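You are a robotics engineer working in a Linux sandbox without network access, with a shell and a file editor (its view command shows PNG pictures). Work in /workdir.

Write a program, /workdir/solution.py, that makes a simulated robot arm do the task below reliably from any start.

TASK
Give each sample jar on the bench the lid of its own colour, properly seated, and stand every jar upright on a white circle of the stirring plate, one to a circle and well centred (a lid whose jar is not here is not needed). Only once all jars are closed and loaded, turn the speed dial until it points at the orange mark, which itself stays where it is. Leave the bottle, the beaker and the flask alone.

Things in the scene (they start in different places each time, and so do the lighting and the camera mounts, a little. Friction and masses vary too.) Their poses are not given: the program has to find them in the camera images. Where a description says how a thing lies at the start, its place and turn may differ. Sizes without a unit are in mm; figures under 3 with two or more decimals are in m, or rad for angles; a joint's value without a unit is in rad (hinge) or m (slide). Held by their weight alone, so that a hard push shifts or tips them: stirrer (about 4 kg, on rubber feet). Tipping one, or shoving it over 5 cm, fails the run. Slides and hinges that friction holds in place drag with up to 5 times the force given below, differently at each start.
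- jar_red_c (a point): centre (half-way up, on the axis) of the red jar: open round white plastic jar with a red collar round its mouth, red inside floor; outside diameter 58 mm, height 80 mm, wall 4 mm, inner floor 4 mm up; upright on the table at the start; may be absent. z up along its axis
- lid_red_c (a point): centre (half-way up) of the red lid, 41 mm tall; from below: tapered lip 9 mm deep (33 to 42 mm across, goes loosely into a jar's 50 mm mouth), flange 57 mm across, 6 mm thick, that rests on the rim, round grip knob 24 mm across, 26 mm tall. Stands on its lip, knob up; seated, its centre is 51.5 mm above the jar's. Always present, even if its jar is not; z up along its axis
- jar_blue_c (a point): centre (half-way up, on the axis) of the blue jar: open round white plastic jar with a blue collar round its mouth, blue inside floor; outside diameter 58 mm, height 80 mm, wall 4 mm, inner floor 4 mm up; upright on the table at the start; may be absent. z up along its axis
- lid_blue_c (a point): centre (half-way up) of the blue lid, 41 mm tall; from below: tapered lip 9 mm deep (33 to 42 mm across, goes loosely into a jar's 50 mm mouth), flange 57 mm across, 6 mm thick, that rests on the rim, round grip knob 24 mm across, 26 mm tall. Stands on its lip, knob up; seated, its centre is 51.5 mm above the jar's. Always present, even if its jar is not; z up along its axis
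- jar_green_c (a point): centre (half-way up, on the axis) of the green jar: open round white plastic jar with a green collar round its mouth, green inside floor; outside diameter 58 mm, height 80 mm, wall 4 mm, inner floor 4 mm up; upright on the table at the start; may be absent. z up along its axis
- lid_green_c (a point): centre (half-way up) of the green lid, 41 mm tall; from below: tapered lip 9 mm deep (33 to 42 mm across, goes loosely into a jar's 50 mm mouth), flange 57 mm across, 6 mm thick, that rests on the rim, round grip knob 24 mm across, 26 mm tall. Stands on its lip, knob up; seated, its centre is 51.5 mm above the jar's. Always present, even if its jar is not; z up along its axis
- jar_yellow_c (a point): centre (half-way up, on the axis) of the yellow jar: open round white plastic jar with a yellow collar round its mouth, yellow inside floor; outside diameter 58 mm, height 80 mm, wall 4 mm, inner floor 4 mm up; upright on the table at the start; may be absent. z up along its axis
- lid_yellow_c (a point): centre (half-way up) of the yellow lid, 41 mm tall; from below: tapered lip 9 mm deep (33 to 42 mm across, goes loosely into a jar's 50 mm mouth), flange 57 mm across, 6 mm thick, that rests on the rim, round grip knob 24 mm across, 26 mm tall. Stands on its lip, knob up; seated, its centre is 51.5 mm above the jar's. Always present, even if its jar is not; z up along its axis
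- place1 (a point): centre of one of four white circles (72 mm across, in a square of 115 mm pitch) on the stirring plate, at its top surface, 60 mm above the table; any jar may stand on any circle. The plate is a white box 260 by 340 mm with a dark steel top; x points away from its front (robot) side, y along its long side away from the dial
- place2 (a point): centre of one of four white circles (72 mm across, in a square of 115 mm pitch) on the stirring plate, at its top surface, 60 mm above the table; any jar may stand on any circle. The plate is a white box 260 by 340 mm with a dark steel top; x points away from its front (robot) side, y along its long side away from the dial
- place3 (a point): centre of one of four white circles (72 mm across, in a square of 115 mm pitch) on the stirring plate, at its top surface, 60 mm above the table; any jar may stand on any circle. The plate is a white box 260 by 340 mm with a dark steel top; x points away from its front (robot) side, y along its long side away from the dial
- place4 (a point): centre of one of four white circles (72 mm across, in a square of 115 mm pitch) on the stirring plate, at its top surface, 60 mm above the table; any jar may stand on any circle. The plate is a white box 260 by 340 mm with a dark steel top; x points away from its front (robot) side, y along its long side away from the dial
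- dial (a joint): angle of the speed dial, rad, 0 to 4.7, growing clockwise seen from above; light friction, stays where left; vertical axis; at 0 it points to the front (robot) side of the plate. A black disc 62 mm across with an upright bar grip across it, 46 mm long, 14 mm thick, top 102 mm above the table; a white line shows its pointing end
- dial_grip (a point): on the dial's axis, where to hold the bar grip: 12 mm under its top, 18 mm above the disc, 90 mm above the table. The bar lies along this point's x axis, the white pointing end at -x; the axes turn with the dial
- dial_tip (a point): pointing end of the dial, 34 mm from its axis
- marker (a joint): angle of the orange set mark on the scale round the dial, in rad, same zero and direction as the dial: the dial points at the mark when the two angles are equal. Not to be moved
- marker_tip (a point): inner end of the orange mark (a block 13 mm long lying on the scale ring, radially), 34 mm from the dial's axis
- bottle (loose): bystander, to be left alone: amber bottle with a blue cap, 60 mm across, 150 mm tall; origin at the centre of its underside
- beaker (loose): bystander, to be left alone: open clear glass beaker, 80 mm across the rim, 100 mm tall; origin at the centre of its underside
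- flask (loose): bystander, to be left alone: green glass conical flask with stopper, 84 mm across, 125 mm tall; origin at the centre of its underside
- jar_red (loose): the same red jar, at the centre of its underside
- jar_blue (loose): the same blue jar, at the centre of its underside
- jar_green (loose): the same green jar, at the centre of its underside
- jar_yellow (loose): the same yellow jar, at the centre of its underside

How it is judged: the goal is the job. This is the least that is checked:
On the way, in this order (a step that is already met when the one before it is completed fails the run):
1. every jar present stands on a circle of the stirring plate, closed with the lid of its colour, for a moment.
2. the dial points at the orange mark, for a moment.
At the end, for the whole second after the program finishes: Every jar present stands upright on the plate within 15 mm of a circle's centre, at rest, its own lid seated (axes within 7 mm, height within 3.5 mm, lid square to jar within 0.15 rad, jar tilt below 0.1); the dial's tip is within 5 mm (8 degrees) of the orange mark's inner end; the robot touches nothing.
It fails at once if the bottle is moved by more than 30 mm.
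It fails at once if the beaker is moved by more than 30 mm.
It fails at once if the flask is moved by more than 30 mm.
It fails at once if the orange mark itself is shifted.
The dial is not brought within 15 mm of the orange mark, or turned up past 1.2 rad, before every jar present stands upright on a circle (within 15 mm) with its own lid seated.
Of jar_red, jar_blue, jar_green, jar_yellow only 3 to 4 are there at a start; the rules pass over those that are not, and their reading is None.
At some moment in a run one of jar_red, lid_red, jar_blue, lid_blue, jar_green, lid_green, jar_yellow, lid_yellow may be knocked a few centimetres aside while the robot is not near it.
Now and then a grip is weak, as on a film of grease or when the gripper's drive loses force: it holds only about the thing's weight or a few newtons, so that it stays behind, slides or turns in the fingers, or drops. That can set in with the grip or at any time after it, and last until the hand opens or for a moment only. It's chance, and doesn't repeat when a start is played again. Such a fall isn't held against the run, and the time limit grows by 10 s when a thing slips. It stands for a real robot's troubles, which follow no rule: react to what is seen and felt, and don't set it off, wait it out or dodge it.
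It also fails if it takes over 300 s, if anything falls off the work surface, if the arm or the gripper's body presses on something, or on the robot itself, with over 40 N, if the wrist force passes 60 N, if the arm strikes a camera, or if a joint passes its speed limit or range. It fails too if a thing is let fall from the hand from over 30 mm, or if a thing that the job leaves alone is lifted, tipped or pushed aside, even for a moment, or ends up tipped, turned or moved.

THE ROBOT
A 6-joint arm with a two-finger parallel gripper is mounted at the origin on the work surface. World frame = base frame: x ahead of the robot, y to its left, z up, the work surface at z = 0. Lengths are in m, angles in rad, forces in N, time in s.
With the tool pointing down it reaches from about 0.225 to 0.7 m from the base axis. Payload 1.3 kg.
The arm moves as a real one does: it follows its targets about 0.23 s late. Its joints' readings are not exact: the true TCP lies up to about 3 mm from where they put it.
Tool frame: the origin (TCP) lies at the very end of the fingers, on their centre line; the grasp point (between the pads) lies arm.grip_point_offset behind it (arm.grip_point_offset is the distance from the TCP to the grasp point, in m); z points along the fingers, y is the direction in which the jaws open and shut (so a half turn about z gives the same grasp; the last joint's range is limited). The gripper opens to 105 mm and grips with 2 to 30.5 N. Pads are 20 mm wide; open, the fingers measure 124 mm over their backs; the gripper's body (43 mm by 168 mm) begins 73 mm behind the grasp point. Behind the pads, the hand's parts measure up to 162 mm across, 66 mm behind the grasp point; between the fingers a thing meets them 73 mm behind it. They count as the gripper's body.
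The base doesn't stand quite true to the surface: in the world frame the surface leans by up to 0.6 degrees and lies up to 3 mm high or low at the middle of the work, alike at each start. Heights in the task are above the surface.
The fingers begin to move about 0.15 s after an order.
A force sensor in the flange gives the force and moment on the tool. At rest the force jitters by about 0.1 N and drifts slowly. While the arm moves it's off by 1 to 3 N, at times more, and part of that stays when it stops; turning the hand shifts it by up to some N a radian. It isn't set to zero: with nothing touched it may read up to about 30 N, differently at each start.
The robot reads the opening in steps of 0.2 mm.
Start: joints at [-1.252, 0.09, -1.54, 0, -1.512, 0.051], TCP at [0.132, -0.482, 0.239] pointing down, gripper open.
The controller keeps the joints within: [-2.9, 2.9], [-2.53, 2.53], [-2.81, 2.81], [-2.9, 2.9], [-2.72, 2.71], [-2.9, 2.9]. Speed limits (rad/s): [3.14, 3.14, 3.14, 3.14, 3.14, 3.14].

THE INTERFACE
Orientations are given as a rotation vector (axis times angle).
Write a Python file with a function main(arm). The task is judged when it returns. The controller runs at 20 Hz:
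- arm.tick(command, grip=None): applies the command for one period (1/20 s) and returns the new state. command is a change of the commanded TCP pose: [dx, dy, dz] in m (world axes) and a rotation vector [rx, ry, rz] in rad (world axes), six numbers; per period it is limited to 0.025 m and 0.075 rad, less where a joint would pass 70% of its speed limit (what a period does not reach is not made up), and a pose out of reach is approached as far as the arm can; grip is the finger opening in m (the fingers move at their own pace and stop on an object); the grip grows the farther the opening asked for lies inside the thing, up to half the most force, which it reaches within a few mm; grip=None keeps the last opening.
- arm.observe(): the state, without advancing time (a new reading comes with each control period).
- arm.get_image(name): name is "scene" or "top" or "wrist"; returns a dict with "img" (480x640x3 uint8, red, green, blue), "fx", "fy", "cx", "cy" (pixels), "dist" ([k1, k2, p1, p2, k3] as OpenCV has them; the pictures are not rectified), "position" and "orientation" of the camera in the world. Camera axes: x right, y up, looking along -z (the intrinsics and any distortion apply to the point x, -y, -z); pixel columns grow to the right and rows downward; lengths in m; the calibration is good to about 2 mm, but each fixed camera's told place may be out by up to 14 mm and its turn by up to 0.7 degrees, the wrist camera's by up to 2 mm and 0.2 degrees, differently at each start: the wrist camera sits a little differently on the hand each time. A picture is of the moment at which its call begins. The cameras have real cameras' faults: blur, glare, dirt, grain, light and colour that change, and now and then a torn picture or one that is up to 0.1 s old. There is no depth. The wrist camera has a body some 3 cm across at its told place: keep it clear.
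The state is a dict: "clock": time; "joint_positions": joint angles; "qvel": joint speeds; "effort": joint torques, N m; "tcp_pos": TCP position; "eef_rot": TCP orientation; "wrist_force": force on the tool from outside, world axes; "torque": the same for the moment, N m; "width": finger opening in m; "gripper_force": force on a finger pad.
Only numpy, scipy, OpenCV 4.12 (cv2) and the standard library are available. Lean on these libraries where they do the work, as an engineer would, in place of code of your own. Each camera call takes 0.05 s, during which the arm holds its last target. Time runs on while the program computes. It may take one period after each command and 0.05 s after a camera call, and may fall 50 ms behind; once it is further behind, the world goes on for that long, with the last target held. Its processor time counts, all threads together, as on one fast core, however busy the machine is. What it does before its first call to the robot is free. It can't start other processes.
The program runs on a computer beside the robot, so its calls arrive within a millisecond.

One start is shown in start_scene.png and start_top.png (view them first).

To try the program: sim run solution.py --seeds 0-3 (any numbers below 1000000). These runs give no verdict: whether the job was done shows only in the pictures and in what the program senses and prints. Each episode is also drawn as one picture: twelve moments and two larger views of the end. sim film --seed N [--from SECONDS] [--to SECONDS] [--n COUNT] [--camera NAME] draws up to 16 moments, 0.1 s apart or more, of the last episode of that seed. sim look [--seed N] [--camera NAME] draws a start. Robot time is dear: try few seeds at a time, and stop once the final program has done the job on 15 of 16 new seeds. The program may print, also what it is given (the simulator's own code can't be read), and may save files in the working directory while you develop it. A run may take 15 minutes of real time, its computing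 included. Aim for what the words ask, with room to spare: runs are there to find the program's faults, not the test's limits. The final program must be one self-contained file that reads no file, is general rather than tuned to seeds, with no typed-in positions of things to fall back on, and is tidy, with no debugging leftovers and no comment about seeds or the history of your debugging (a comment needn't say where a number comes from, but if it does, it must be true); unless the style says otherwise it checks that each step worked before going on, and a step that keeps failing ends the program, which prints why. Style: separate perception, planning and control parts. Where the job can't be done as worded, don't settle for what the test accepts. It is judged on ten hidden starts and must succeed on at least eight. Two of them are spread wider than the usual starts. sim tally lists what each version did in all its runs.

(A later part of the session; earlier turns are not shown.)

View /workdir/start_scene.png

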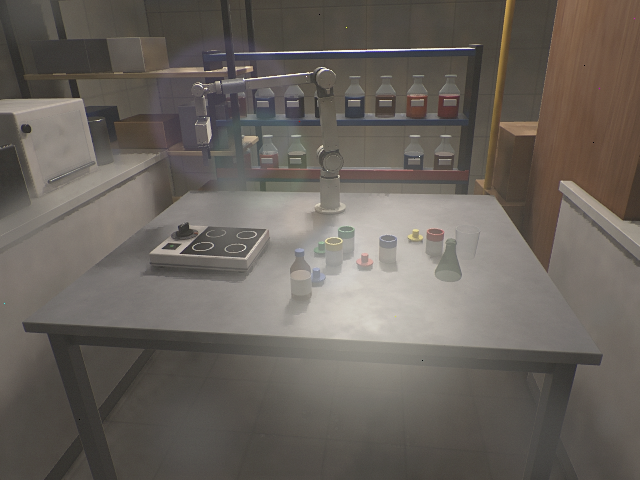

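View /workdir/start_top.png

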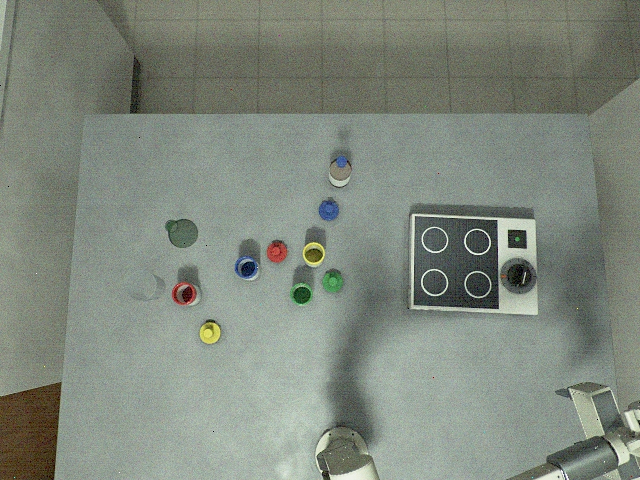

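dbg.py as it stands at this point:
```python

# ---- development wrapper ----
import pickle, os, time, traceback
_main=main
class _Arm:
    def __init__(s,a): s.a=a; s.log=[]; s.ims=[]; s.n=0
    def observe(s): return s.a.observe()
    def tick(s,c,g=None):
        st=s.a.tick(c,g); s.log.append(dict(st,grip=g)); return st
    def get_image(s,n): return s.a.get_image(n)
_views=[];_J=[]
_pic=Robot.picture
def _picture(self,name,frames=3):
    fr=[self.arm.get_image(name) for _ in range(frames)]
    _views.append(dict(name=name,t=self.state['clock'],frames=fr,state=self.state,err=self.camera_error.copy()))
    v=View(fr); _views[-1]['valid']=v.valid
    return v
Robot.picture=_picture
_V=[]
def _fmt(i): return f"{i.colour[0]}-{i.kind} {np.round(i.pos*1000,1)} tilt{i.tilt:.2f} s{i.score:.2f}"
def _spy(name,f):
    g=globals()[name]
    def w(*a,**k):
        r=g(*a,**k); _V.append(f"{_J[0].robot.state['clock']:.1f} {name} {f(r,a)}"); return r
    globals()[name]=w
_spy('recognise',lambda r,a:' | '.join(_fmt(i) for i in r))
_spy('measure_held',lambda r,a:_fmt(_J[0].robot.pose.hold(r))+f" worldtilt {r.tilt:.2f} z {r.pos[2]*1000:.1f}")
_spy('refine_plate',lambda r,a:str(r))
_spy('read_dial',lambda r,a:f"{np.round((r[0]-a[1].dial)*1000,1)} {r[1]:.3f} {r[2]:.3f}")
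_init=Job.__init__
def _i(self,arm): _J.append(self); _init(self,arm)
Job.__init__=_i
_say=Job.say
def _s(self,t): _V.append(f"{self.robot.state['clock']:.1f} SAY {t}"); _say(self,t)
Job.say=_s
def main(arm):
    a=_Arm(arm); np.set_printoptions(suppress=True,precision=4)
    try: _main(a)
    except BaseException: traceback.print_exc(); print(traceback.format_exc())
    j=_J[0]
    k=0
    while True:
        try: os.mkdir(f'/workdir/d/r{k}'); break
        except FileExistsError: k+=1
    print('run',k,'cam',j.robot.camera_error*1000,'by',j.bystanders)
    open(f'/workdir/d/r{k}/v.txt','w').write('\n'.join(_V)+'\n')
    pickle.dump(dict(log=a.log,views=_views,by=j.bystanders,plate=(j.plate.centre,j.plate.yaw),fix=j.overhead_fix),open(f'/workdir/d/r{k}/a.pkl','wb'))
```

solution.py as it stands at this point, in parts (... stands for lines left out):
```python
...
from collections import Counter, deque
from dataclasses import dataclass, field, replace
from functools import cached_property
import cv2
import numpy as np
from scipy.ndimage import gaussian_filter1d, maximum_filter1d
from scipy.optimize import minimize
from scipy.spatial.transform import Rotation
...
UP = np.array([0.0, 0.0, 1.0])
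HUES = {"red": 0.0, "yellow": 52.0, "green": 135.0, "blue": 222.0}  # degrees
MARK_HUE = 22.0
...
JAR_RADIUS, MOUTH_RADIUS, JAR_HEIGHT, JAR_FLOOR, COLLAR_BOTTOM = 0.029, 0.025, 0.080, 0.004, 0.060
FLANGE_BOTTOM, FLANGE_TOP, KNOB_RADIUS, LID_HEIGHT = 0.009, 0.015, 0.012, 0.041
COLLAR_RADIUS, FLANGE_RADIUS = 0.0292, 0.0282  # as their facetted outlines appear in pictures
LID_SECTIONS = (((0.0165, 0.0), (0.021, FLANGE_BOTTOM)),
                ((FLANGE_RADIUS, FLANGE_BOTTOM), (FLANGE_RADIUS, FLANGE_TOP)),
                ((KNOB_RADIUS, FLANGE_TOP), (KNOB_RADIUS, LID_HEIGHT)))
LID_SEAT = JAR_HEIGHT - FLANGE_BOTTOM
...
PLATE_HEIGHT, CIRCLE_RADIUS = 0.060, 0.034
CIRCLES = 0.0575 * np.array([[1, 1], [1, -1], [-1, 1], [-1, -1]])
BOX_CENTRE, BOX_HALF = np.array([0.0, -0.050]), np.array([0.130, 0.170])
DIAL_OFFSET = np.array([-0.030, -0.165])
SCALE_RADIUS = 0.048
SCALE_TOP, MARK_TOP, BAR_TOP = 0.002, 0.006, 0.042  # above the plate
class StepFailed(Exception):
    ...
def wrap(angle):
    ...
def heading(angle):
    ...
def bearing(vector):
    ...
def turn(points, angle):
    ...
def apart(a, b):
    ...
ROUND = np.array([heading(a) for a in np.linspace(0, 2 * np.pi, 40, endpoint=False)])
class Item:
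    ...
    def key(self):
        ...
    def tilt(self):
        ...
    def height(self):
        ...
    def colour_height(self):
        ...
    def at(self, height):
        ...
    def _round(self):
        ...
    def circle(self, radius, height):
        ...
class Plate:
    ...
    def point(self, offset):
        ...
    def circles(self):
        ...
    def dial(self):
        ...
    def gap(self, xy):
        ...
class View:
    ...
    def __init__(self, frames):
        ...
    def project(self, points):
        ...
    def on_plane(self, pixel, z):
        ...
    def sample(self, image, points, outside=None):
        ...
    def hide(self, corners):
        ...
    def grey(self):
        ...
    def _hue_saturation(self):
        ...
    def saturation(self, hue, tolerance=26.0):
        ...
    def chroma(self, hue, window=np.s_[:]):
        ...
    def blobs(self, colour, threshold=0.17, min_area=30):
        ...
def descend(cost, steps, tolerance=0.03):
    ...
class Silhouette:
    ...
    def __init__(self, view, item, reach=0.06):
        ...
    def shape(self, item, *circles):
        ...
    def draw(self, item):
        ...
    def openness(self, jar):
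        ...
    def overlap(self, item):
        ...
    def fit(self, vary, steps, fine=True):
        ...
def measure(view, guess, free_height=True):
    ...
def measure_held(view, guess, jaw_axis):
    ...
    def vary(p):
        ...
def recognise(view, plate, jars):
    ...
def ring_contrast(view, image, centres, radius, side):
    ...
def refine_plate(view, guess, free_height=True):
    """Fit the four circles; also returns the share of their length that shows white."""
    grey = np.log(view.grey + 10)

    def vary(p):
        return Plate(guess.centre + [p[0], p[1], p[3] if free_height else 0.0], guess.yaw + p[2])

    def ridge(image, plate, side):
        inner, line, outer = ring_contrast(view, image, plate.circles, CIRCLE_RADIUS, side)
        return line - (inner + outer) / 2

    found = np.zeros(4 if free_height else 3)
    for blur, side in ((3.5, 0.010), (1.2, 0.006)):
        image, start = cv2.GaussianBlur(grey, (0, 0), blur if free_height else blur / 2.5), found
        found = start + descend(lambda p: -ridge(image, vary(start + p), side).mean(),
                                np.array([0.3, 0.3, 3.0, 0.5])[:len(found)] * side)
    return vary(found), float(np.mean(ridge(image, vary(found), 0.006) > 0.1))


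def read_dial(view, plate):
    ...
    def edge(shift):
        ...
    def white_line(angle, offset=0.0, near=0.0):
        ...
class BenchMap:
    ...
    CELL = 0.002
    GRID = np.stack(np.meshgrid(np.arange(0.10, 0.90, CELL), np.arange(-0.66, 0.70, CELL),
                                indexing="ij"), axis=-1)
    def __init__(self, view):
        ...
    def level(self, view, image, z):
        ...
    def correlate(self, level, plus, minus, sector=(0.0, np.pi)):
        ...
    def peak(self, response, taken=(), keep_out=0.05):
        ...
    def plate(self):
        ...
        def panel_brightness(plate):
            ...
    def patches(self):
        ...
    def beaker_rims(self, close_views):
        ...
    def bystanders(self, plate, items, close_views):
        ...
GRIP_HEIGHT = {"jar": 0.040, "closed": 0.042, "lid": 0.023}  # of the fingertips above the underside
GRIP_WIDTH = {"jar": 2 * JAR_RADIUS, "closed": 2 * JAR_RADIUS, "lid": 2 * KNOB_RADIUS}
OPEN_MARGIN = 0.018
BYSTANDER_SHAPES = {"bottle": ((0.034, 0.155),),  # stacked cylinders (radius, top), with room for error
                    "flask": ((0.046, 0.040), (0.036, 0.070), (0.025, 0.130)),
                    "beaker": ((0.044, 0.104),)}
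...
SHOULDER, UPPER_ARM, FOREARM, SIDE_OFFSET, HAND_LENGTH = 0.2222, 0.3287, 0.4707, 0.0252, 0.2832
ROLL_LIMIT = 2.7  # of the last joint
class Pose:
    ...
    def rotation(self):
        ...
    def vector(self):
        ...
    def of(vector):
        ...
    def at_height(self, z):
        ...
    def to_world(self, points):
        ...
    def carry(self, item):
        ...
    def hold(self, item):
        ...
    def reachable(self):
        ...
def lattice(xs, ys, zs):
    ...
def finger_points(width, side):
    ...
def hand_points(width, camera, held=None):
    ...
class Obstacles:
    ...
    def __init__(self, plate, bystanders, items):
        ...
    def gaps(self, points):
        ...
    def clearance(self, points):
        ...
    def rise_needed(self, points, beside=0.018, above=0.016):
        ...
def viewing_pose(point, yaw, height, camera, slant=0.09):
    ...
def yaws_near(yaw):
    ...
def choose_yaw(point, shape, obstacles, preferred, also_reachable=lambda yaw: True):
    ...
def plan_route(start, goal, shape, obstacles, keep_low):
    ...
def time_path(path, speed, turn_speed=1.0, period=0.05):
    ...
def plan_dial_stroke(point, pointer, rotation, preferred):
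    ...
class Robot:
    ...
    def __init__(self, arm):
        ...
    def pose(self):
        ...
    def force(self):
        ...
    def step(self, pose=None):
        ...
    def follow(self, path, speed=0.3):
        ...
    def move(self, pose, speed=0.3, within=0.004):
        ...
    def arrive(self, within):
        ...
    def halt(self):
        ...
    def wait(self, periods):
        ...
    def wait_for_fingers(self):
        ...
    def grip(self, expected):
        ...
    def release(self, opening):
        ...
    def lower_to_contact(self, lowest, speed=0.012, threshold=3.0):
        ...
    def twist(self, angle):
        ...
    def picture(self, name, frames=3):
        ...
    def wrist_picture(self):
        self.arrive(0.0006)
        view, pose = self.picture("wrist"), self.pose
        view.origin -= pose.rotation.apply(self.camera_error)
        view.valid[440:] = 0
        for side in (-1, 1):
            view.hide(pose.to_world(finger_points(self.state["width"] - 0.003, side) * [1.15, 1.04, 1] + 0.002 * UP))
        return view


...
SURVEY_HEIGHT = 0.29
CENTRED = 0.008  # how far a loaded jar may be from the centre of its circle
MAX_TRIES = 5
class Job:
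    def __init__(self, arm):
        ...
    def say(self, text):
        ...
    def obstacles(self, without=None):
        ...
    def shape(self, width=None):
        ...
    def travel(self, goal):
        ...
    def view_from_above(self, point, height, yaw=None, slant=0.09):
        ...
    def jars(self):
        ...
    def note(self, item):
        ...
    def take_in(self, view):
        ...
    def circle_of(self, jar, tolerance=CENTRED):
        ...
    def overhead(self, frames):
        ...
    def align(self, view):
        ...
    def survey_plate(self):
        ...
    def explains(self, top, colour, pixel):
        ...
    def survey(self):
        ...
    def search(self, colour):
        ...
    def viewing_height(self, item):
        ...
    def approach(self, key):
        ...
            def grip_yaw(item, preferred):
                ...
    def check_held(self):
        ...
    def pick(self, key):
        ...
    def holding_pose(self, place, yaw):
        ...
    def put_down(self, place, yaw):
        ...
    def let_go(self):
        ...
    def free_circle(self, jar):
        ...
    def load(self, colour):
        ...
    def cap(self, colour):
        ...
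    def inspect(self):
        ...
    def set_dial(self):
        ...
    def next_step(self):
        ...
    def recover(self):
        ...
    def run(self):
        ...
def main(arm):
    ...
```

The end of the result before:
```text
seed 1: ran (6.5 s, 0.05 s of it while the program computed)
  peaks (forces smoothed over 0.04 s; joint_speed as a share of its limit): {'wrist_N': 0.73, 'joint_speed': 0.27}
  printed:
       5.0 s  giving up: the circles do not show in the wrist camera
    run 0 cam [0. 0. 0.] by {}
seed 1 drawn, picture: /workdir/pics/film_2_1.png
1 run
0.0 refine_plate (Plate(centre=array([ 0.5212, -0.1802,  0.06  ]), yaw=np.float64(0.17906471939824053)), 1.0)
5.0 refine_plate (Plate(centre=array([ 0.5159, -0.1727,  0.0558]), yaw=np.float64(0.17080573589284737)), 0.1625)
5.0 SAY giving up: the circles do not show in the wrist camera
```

```bash
cd /workdir; cat > lib.py <<'E'
from solution import *
import pickle,sys
np.set_printoptions(precision=4,suppress=True,linewidth=160)
def load(k): return pickle.load(open(f'd/r{k}/a.pkl','rb'))
def mk(v):
    w=View(v['frames']); w.valid=v['valid']
    if v['name']=='wrist': w.origin-=Rotation.from_rotvec(v['state']['eef_rot']).apply(v['err'])
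    return w
def sheet(ims,n=4,f='m.png',s=.75):
    ims=[cv2.resize(i,None,fx=s,fy=s,interpolation=cv2.INTER_AREA) for i in ims]
    while len(ims)%n: ims.append(ims[0]*0)
    cv2.imwrite(f,np.vstack([np.hstack(ims[i:i+n]) for i in range(0,len(ims),n)]))
def bgr(v,lab=''):
    im=np.clip(v.image[...,::-1],0,255).astype('u1').copy()
    cv2.drawContours(im,cv2.findContours(v.valid,cv2.RETR_LIST,cv2.CHAIN_APPROX_SIMPLE)[0],-1,(255,0,255),1)
    cv2.putText(im,lab,(8,25),0,.8,(0,255,255),2);return im
if __name__=='__main__':
    D=load(sys.argv[1]);a,b=map(float,sys.argv[2:4])
    sheet([bgr(mk(v),'%.1f'%v['t']) for v in D['views'] if a<=v['t']<=b])
E
python3 lib.py 0 0 10
```

View /workdir/m.png

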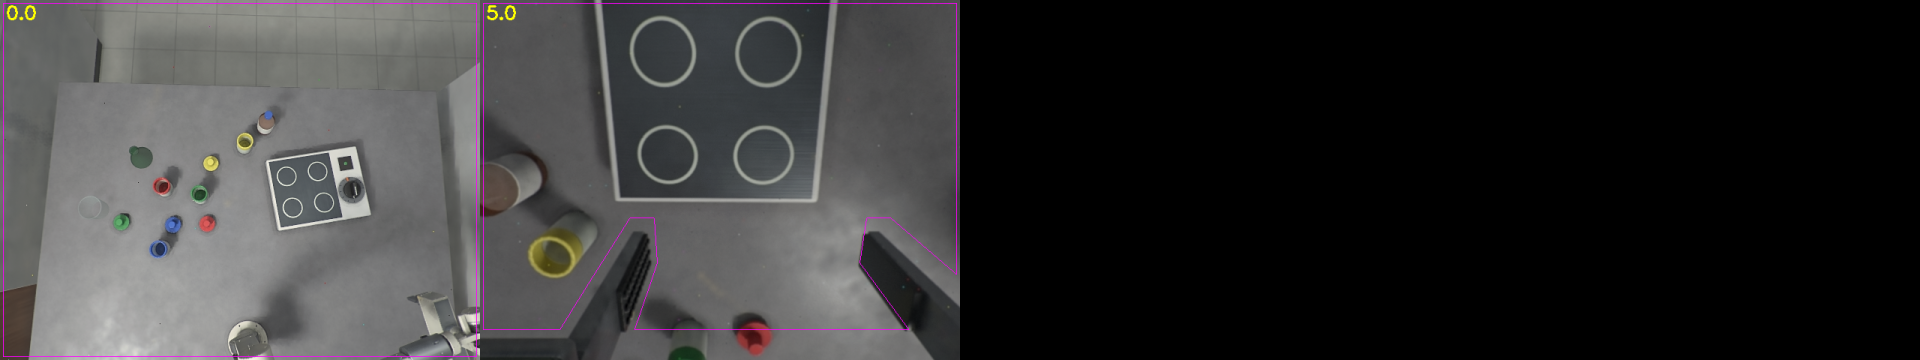

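```bash
cd /workdir; python3 - <<'E'
s=open('p2.py').read()
s=s.replace('''    found = np.zeros(4 if free_height else 3)
    for blur, side in ((3.5, 0.010), (1.2, 0.006)):
        image, start = cv2.GaussianBlur(grey, (0, 0), blur if free_height else blur / 2.5), found
''','''    count = 4 if free_height else 3
    shifts = np.arange(-0.036, 0.037, 0.004) if free_height else [0.0]
    found = None
    for blur, side in ((3.5, 0.010), (1.2, 0.006)):
        image = cv2.GaussianBlur(grey, (0, 0), blur if free_height else blur / 2.5)
        if found is None:
            found = max((np.array([x, y, 0, 0])[:count] for x in shifts for y in shifts),
                        key=lambda p: ridge(image, vary(p), side).mean())
        start = found
''').replace("[:len(found)] * side","[:count] * side")
open('p2.py','w').write(s)
s=open('p3.py').read()
s=s.replace("* [1.15, 1.04, 1] + 0.002 * UP","* [1.0, 1.04, 1]")
open('p3.py','w').write(s)
E
cat > b.sh <<'E'
cat p1.py p2.py p3.py p4.py > solution.py; cat solution.py dbg.py > dev.py
E
sh b.sh; sim run dev.py --seeds 1; cat d/r1/v.txt
```

```text
seed 1: stopped at 131.50 s: the program stopped with an error, or used up its computing time (131.5 s, 0.5 s of it while the program computed)
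  peaks (forces smoothed over 0.04 s; joint_speed as a share of its limit): {'wrist_N': 12.31, 'joint_speed': 0.52}
  printed:
    Traceback (most recent call last):
      File "/workdir/dev.py", line 1186, in main
        pickle.dump(dict(log=a.log,views=_views,by=j.bystanders,plate=(j.plate.centre,j.plate.yaw),fix=j.overhead_fix),open(f'/workdir/d/r{k}/a.pkl','wb'))
        ~~~~~~~~~~~^^^^^^^^^^^^^^^^^^^^^^^^^^^^^^^^^^^^^^^^^^^^^^^^^^^^^^^^^^^^^^^^^^^^^^^^^^^^^^^^^^^^^^^^^^^^^^^^^^^^^^^^^^^^^^^^^^^^^^^^^^^^^^^^^^^^^^^^
    OSError: [Errno 27] File too large
      17.4 s  found jars: red, yellow, green, blue
      31.9 s  yellow jar loaded, 0.8 mm off centre
      38.5 s  load green: the green jar is not in the hand as it should be
      58.1 s  load green: the green jar is not in the hand as it should be
      78.0 s  load green: the green jar is not in the hand as it should be
      97.8 s  load green: the green jar is not in the hand as it should be
     117.5 s  load green: the green jar is not in the hand as it should be
     131.3 s  giving up: too many
    run 1 cam [-2.9648 -2.5962  0.    ] by {'bottle': array([ 0.774, -0.06 ]), 'flask': array([0.648, 0.408]), 'beaker': array([0.448, 0.546])}
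seed 1 drawn, picture: /workdir/pics/film_3_1.png
1 run
0.0 refine_plate (Plate(centre=array([ 0.5212, -0.1802,  0.06  ]), yaw=np.float64(0.17906471939824053)), 1.0)
5.0 refine_plate (Plate(centre=array([ 0.5313, -0.1964,  0.0569]), yaw=np.float64(0.17538359191441039)), 1.0)
9.2 refine_plate (Plate(centre=array([ 0.5272, -0.2031,  0.0572]), yaw=np.float64(0.17651652344557844)), 1.0)
12.2 recognise r-closed [776.2 -59.3   0. ] tilt0.00 s0.93 | y-lid [629.6 144.5   0. ] tilt0.00 s0.91 | y-jar [700.7  18.9   0. ] tilt0.00 s0.98 | g-jar [507.7 178.6   0. ] tilt0.00 s0.94
14.3 recognise r-lid [403.7 151.9   0. ] tilt0.00 s0.93 | b-jar [312.1 312.3   0. ] tilt0.00 s0.97 | b-lid [398.6 275.2   0. ] tilt0.00 s0.92
16.1 recognise r-lid [403.8 151.7   0. ] tilt0.00 s0.96 | r-jar [531.6 310.7   0. ] tilt0.00 s0.97 | y-lid [629.2 145.    0. ] tilt0.00 s0.93 | g-jar [506.5 178.3   0. ] tilt0.00 s0.98 | g-lid [405.5 462.5   0. ] tilt0.00 s0.97 | b-lid [397.5 275.2   0. ] tilt0.00 s0.93
17.4 recognise r-jar [530.8 310.4   0. ] tilt0.00 s0.97 | y-lid [628.7 144.9   0. ] tilt0.00 s0.93 | g-jar [505.8 178.5   0. ] tilt0.00 s0.95 | g-lid [404.8 462.1   0. ] tilt0.00 s0.95 | b-lid [397.5 275.1   0. ] tilt0.00 s0.94
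17.4 SAY found jars: red, yellow, green, blue
20.1 recognise y-lid [629.5 142.9   0. ] tilt0.00 s0.95 | y-jar [700.8  17.8   0. ] tilt0.00 s0.98
24.2 measure_held y-jar [ 2.4  0.  39.1] tilt3.14 s0.99 worldtilt 0.00 z 18.9
27.3 measure_held y-jar [ 2.1  0.3 39.3] tilt3.14 s0.98 worldtilt 0.00 z 77.0
31.9 recognise y-jar [ 481.9 -266.5   57. ] tilt0.00 s0.95
31.9 SAY yellow jar loaded, 0.8 mm off centre
34.4 recognise r-lid [403.6 151.6   0. ] tilt0.00 s0.97 | g-jar [506.8 177.9   0. ] tilt0.00 s0.99
38.5 measure_held g-jar [ 1.6 -0.  39.4] tilt3.14 s0.65 worldtilt 0.00 z 19.9
38.5 SAY load green: the green jar is not in the hand as it should be
50.4 recognise r-jar [532.1 310.1   0. ] tilt0.00 s0.95 | g-jar [468.9 236.6   0. ] tilt0.00 s0.96 | g-lid [406.3 461.3   0. ] tilt0.00 s0.96 | b-jar [311.9 310.2   0. ] tilt0.00 s0.96 | b-lid [397.1 274.8   0. ] tilt0.00 s0.93
52.1 recognise r-jar [531.1 310.1   0. ] tilt0.00 s0.95 | g-jar [469.3 237.3   0. ] tilt0.00 s0.96 | g-lid [404.6 461.5   0. ] tilt0.00 s0.94 | b-lid [397.9 275.    0. ] tilt0.00 s0.94
54.1 recognise r-lid [404.2 151.1   0. ] tilt0.00 s0.97 | g-jar [468.9 236.    0. ] tilt0.00 s0.98 | b-lid [399.  274.4   0. ] tilt0.00 s0.95
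58.1 measure_held g-jar [ 1.9  0.1 39. ] tilt3.14 s0.64 worldtilt 0.00 z 20.7
58.1 SAY load green: the green jar is not in the hand as it should be
70.2 recognise r-jar [532.4 310.1   0. ] tilt0.00 s0.95 | g-jar [469.7 236.9   0. ] tilt0.00 s0.96 | g-lid [405.9 461.4   0. ] tilt0.00 s0.96 | b-jar [311.7 309.8   0. ] tilt0.00 s0.97 | b-lid [398.7 275.    0. ] tilt0.00 s0.93
72.0 recognise r-jar [530.9 310.1   0. ] tilt0.00 s0.95 | g-jar [470.3 237.7   0. ] tilt0.00 s0.96 | g-lid [405.1 461.7   0. ] tilt0.00 s0.91 | b-lid [398.1 274.7   0. ] tilt0.00 s0.94
73.9 recognise r-lid [403.3 151.2   0. ] tilt0.00 s0.97 | g-jar [469.8 236.2   0. ] tilt0.00 s0.98 | b-lid [399.1 274.1   0. ] tilt0.00 s0.95
78.0 measure_held g-jar [ 1.9  0.1 39.2] tilt3.14 s0.64 worldtilt 0.00 z 20.6
78.0 SAY load green: the green jar is not in the hand as it should be
90.0 recognise r-jar [532.1 310.    0. ] tilt0.00 s0.95 | g-jar [471.  236.7   0. ] tilt0.00 s0.96 | g-lid [406.1 461.4   0. ] tilt0.00 s0.95 | b-jar [311.7 310.3   0. ] tilt0.00 s0.96 | b-lid [397.9 274.9   0. ] tilt0.00 s0.94
91.8 recognise r-jar [531.  310.2   0. ] tilt0.00 s0.95 | g-jar [471.6 237.5   0. ] tilt0.00 s0.95 | g-lid [404.7 461.7   0. ] tilt0.00 s0.93 | b-lid [397.8 274.8   0. ] tilt0.00 s0.94
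93.7 recognise r-lid [403.9 151.3   0. ] tilt0.00 s0.97 | g-jar [471.2 236.2   0. ] tilt0.00 s0.98 | b-lid [398.8 274.2   0. ] tilt0.00 s0.95
97.8 measure_held g-jar [ 1.9  0.1 39. ] tilt3.14 s0.64 worldtilt 0.00 z 20.6
97.8 SAY load green: the green jar is not in the hand as it should be
109.8 recognise r-jar [532.4 310.4   0. ] tilt0.00 s0.95 | g-jar [471.9 237.1   0. ] tilt0.00 s0.96 | g-lid [406.  461.4   0. ] tilt0.00 s0.96 | b-jar [312.1 309.9   0. ] tilt0.00 s0.96 | b-lid [398.7 275.2   0. ] tilt0.00 s0.93
111.5 recognise r-jar [531.  310.2   0. ] tilt0.00 s0.95 | g-jar [472.7 237.7   0. ] tilt0.00 s0.95 | g-lid [404.8 461.8   0. ] tilt0.00 s0.93 | b-lid [397.5 275.2   0. ] tilt0.00 s0.94
113.5 recognise r-lid [404.2 151.    0. ] tilt0.00 s0.97 | g-jar [472.1 236.5   0. ] tilt0.00 s0.98 | b-lid [399.  274.2   0. ] tilt0.00 s0.95
117.5 measure_held g-jar [ 2.   0.1 38.9] tilt3.14 s0.64 worldtilt 0.00 z 20.6
117.5 SAY load green: the green jar is not in the hand as it should be
129.6 recognise r-jar [532.1 310.1   0. ] tilt0.00 s0.95 | g-jar [473.  236.8   0. ] tilt0.00 s0.96 | g-lid [406.2 461.4   0. ] tilt0.00 s0.96 | b-jar [311.6 309.8   0. ] tilt0.00 s0.97 | b-lid [398.  274.7   0. ] tilt0.00 s0.94
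131.3 recognise r-jar [531.1 310.1   0. ] tilt0.00 s0.95 | g-jar [473.4 238.1   0. ] tilt0.00 s0.95 | g-lid [404.5 461.3   0. ] tilt0.00 s0.92 | b-lid [397.4 275.3   0. ] tilt0.00 s0.94
131.3 SAY giving up: too many
```

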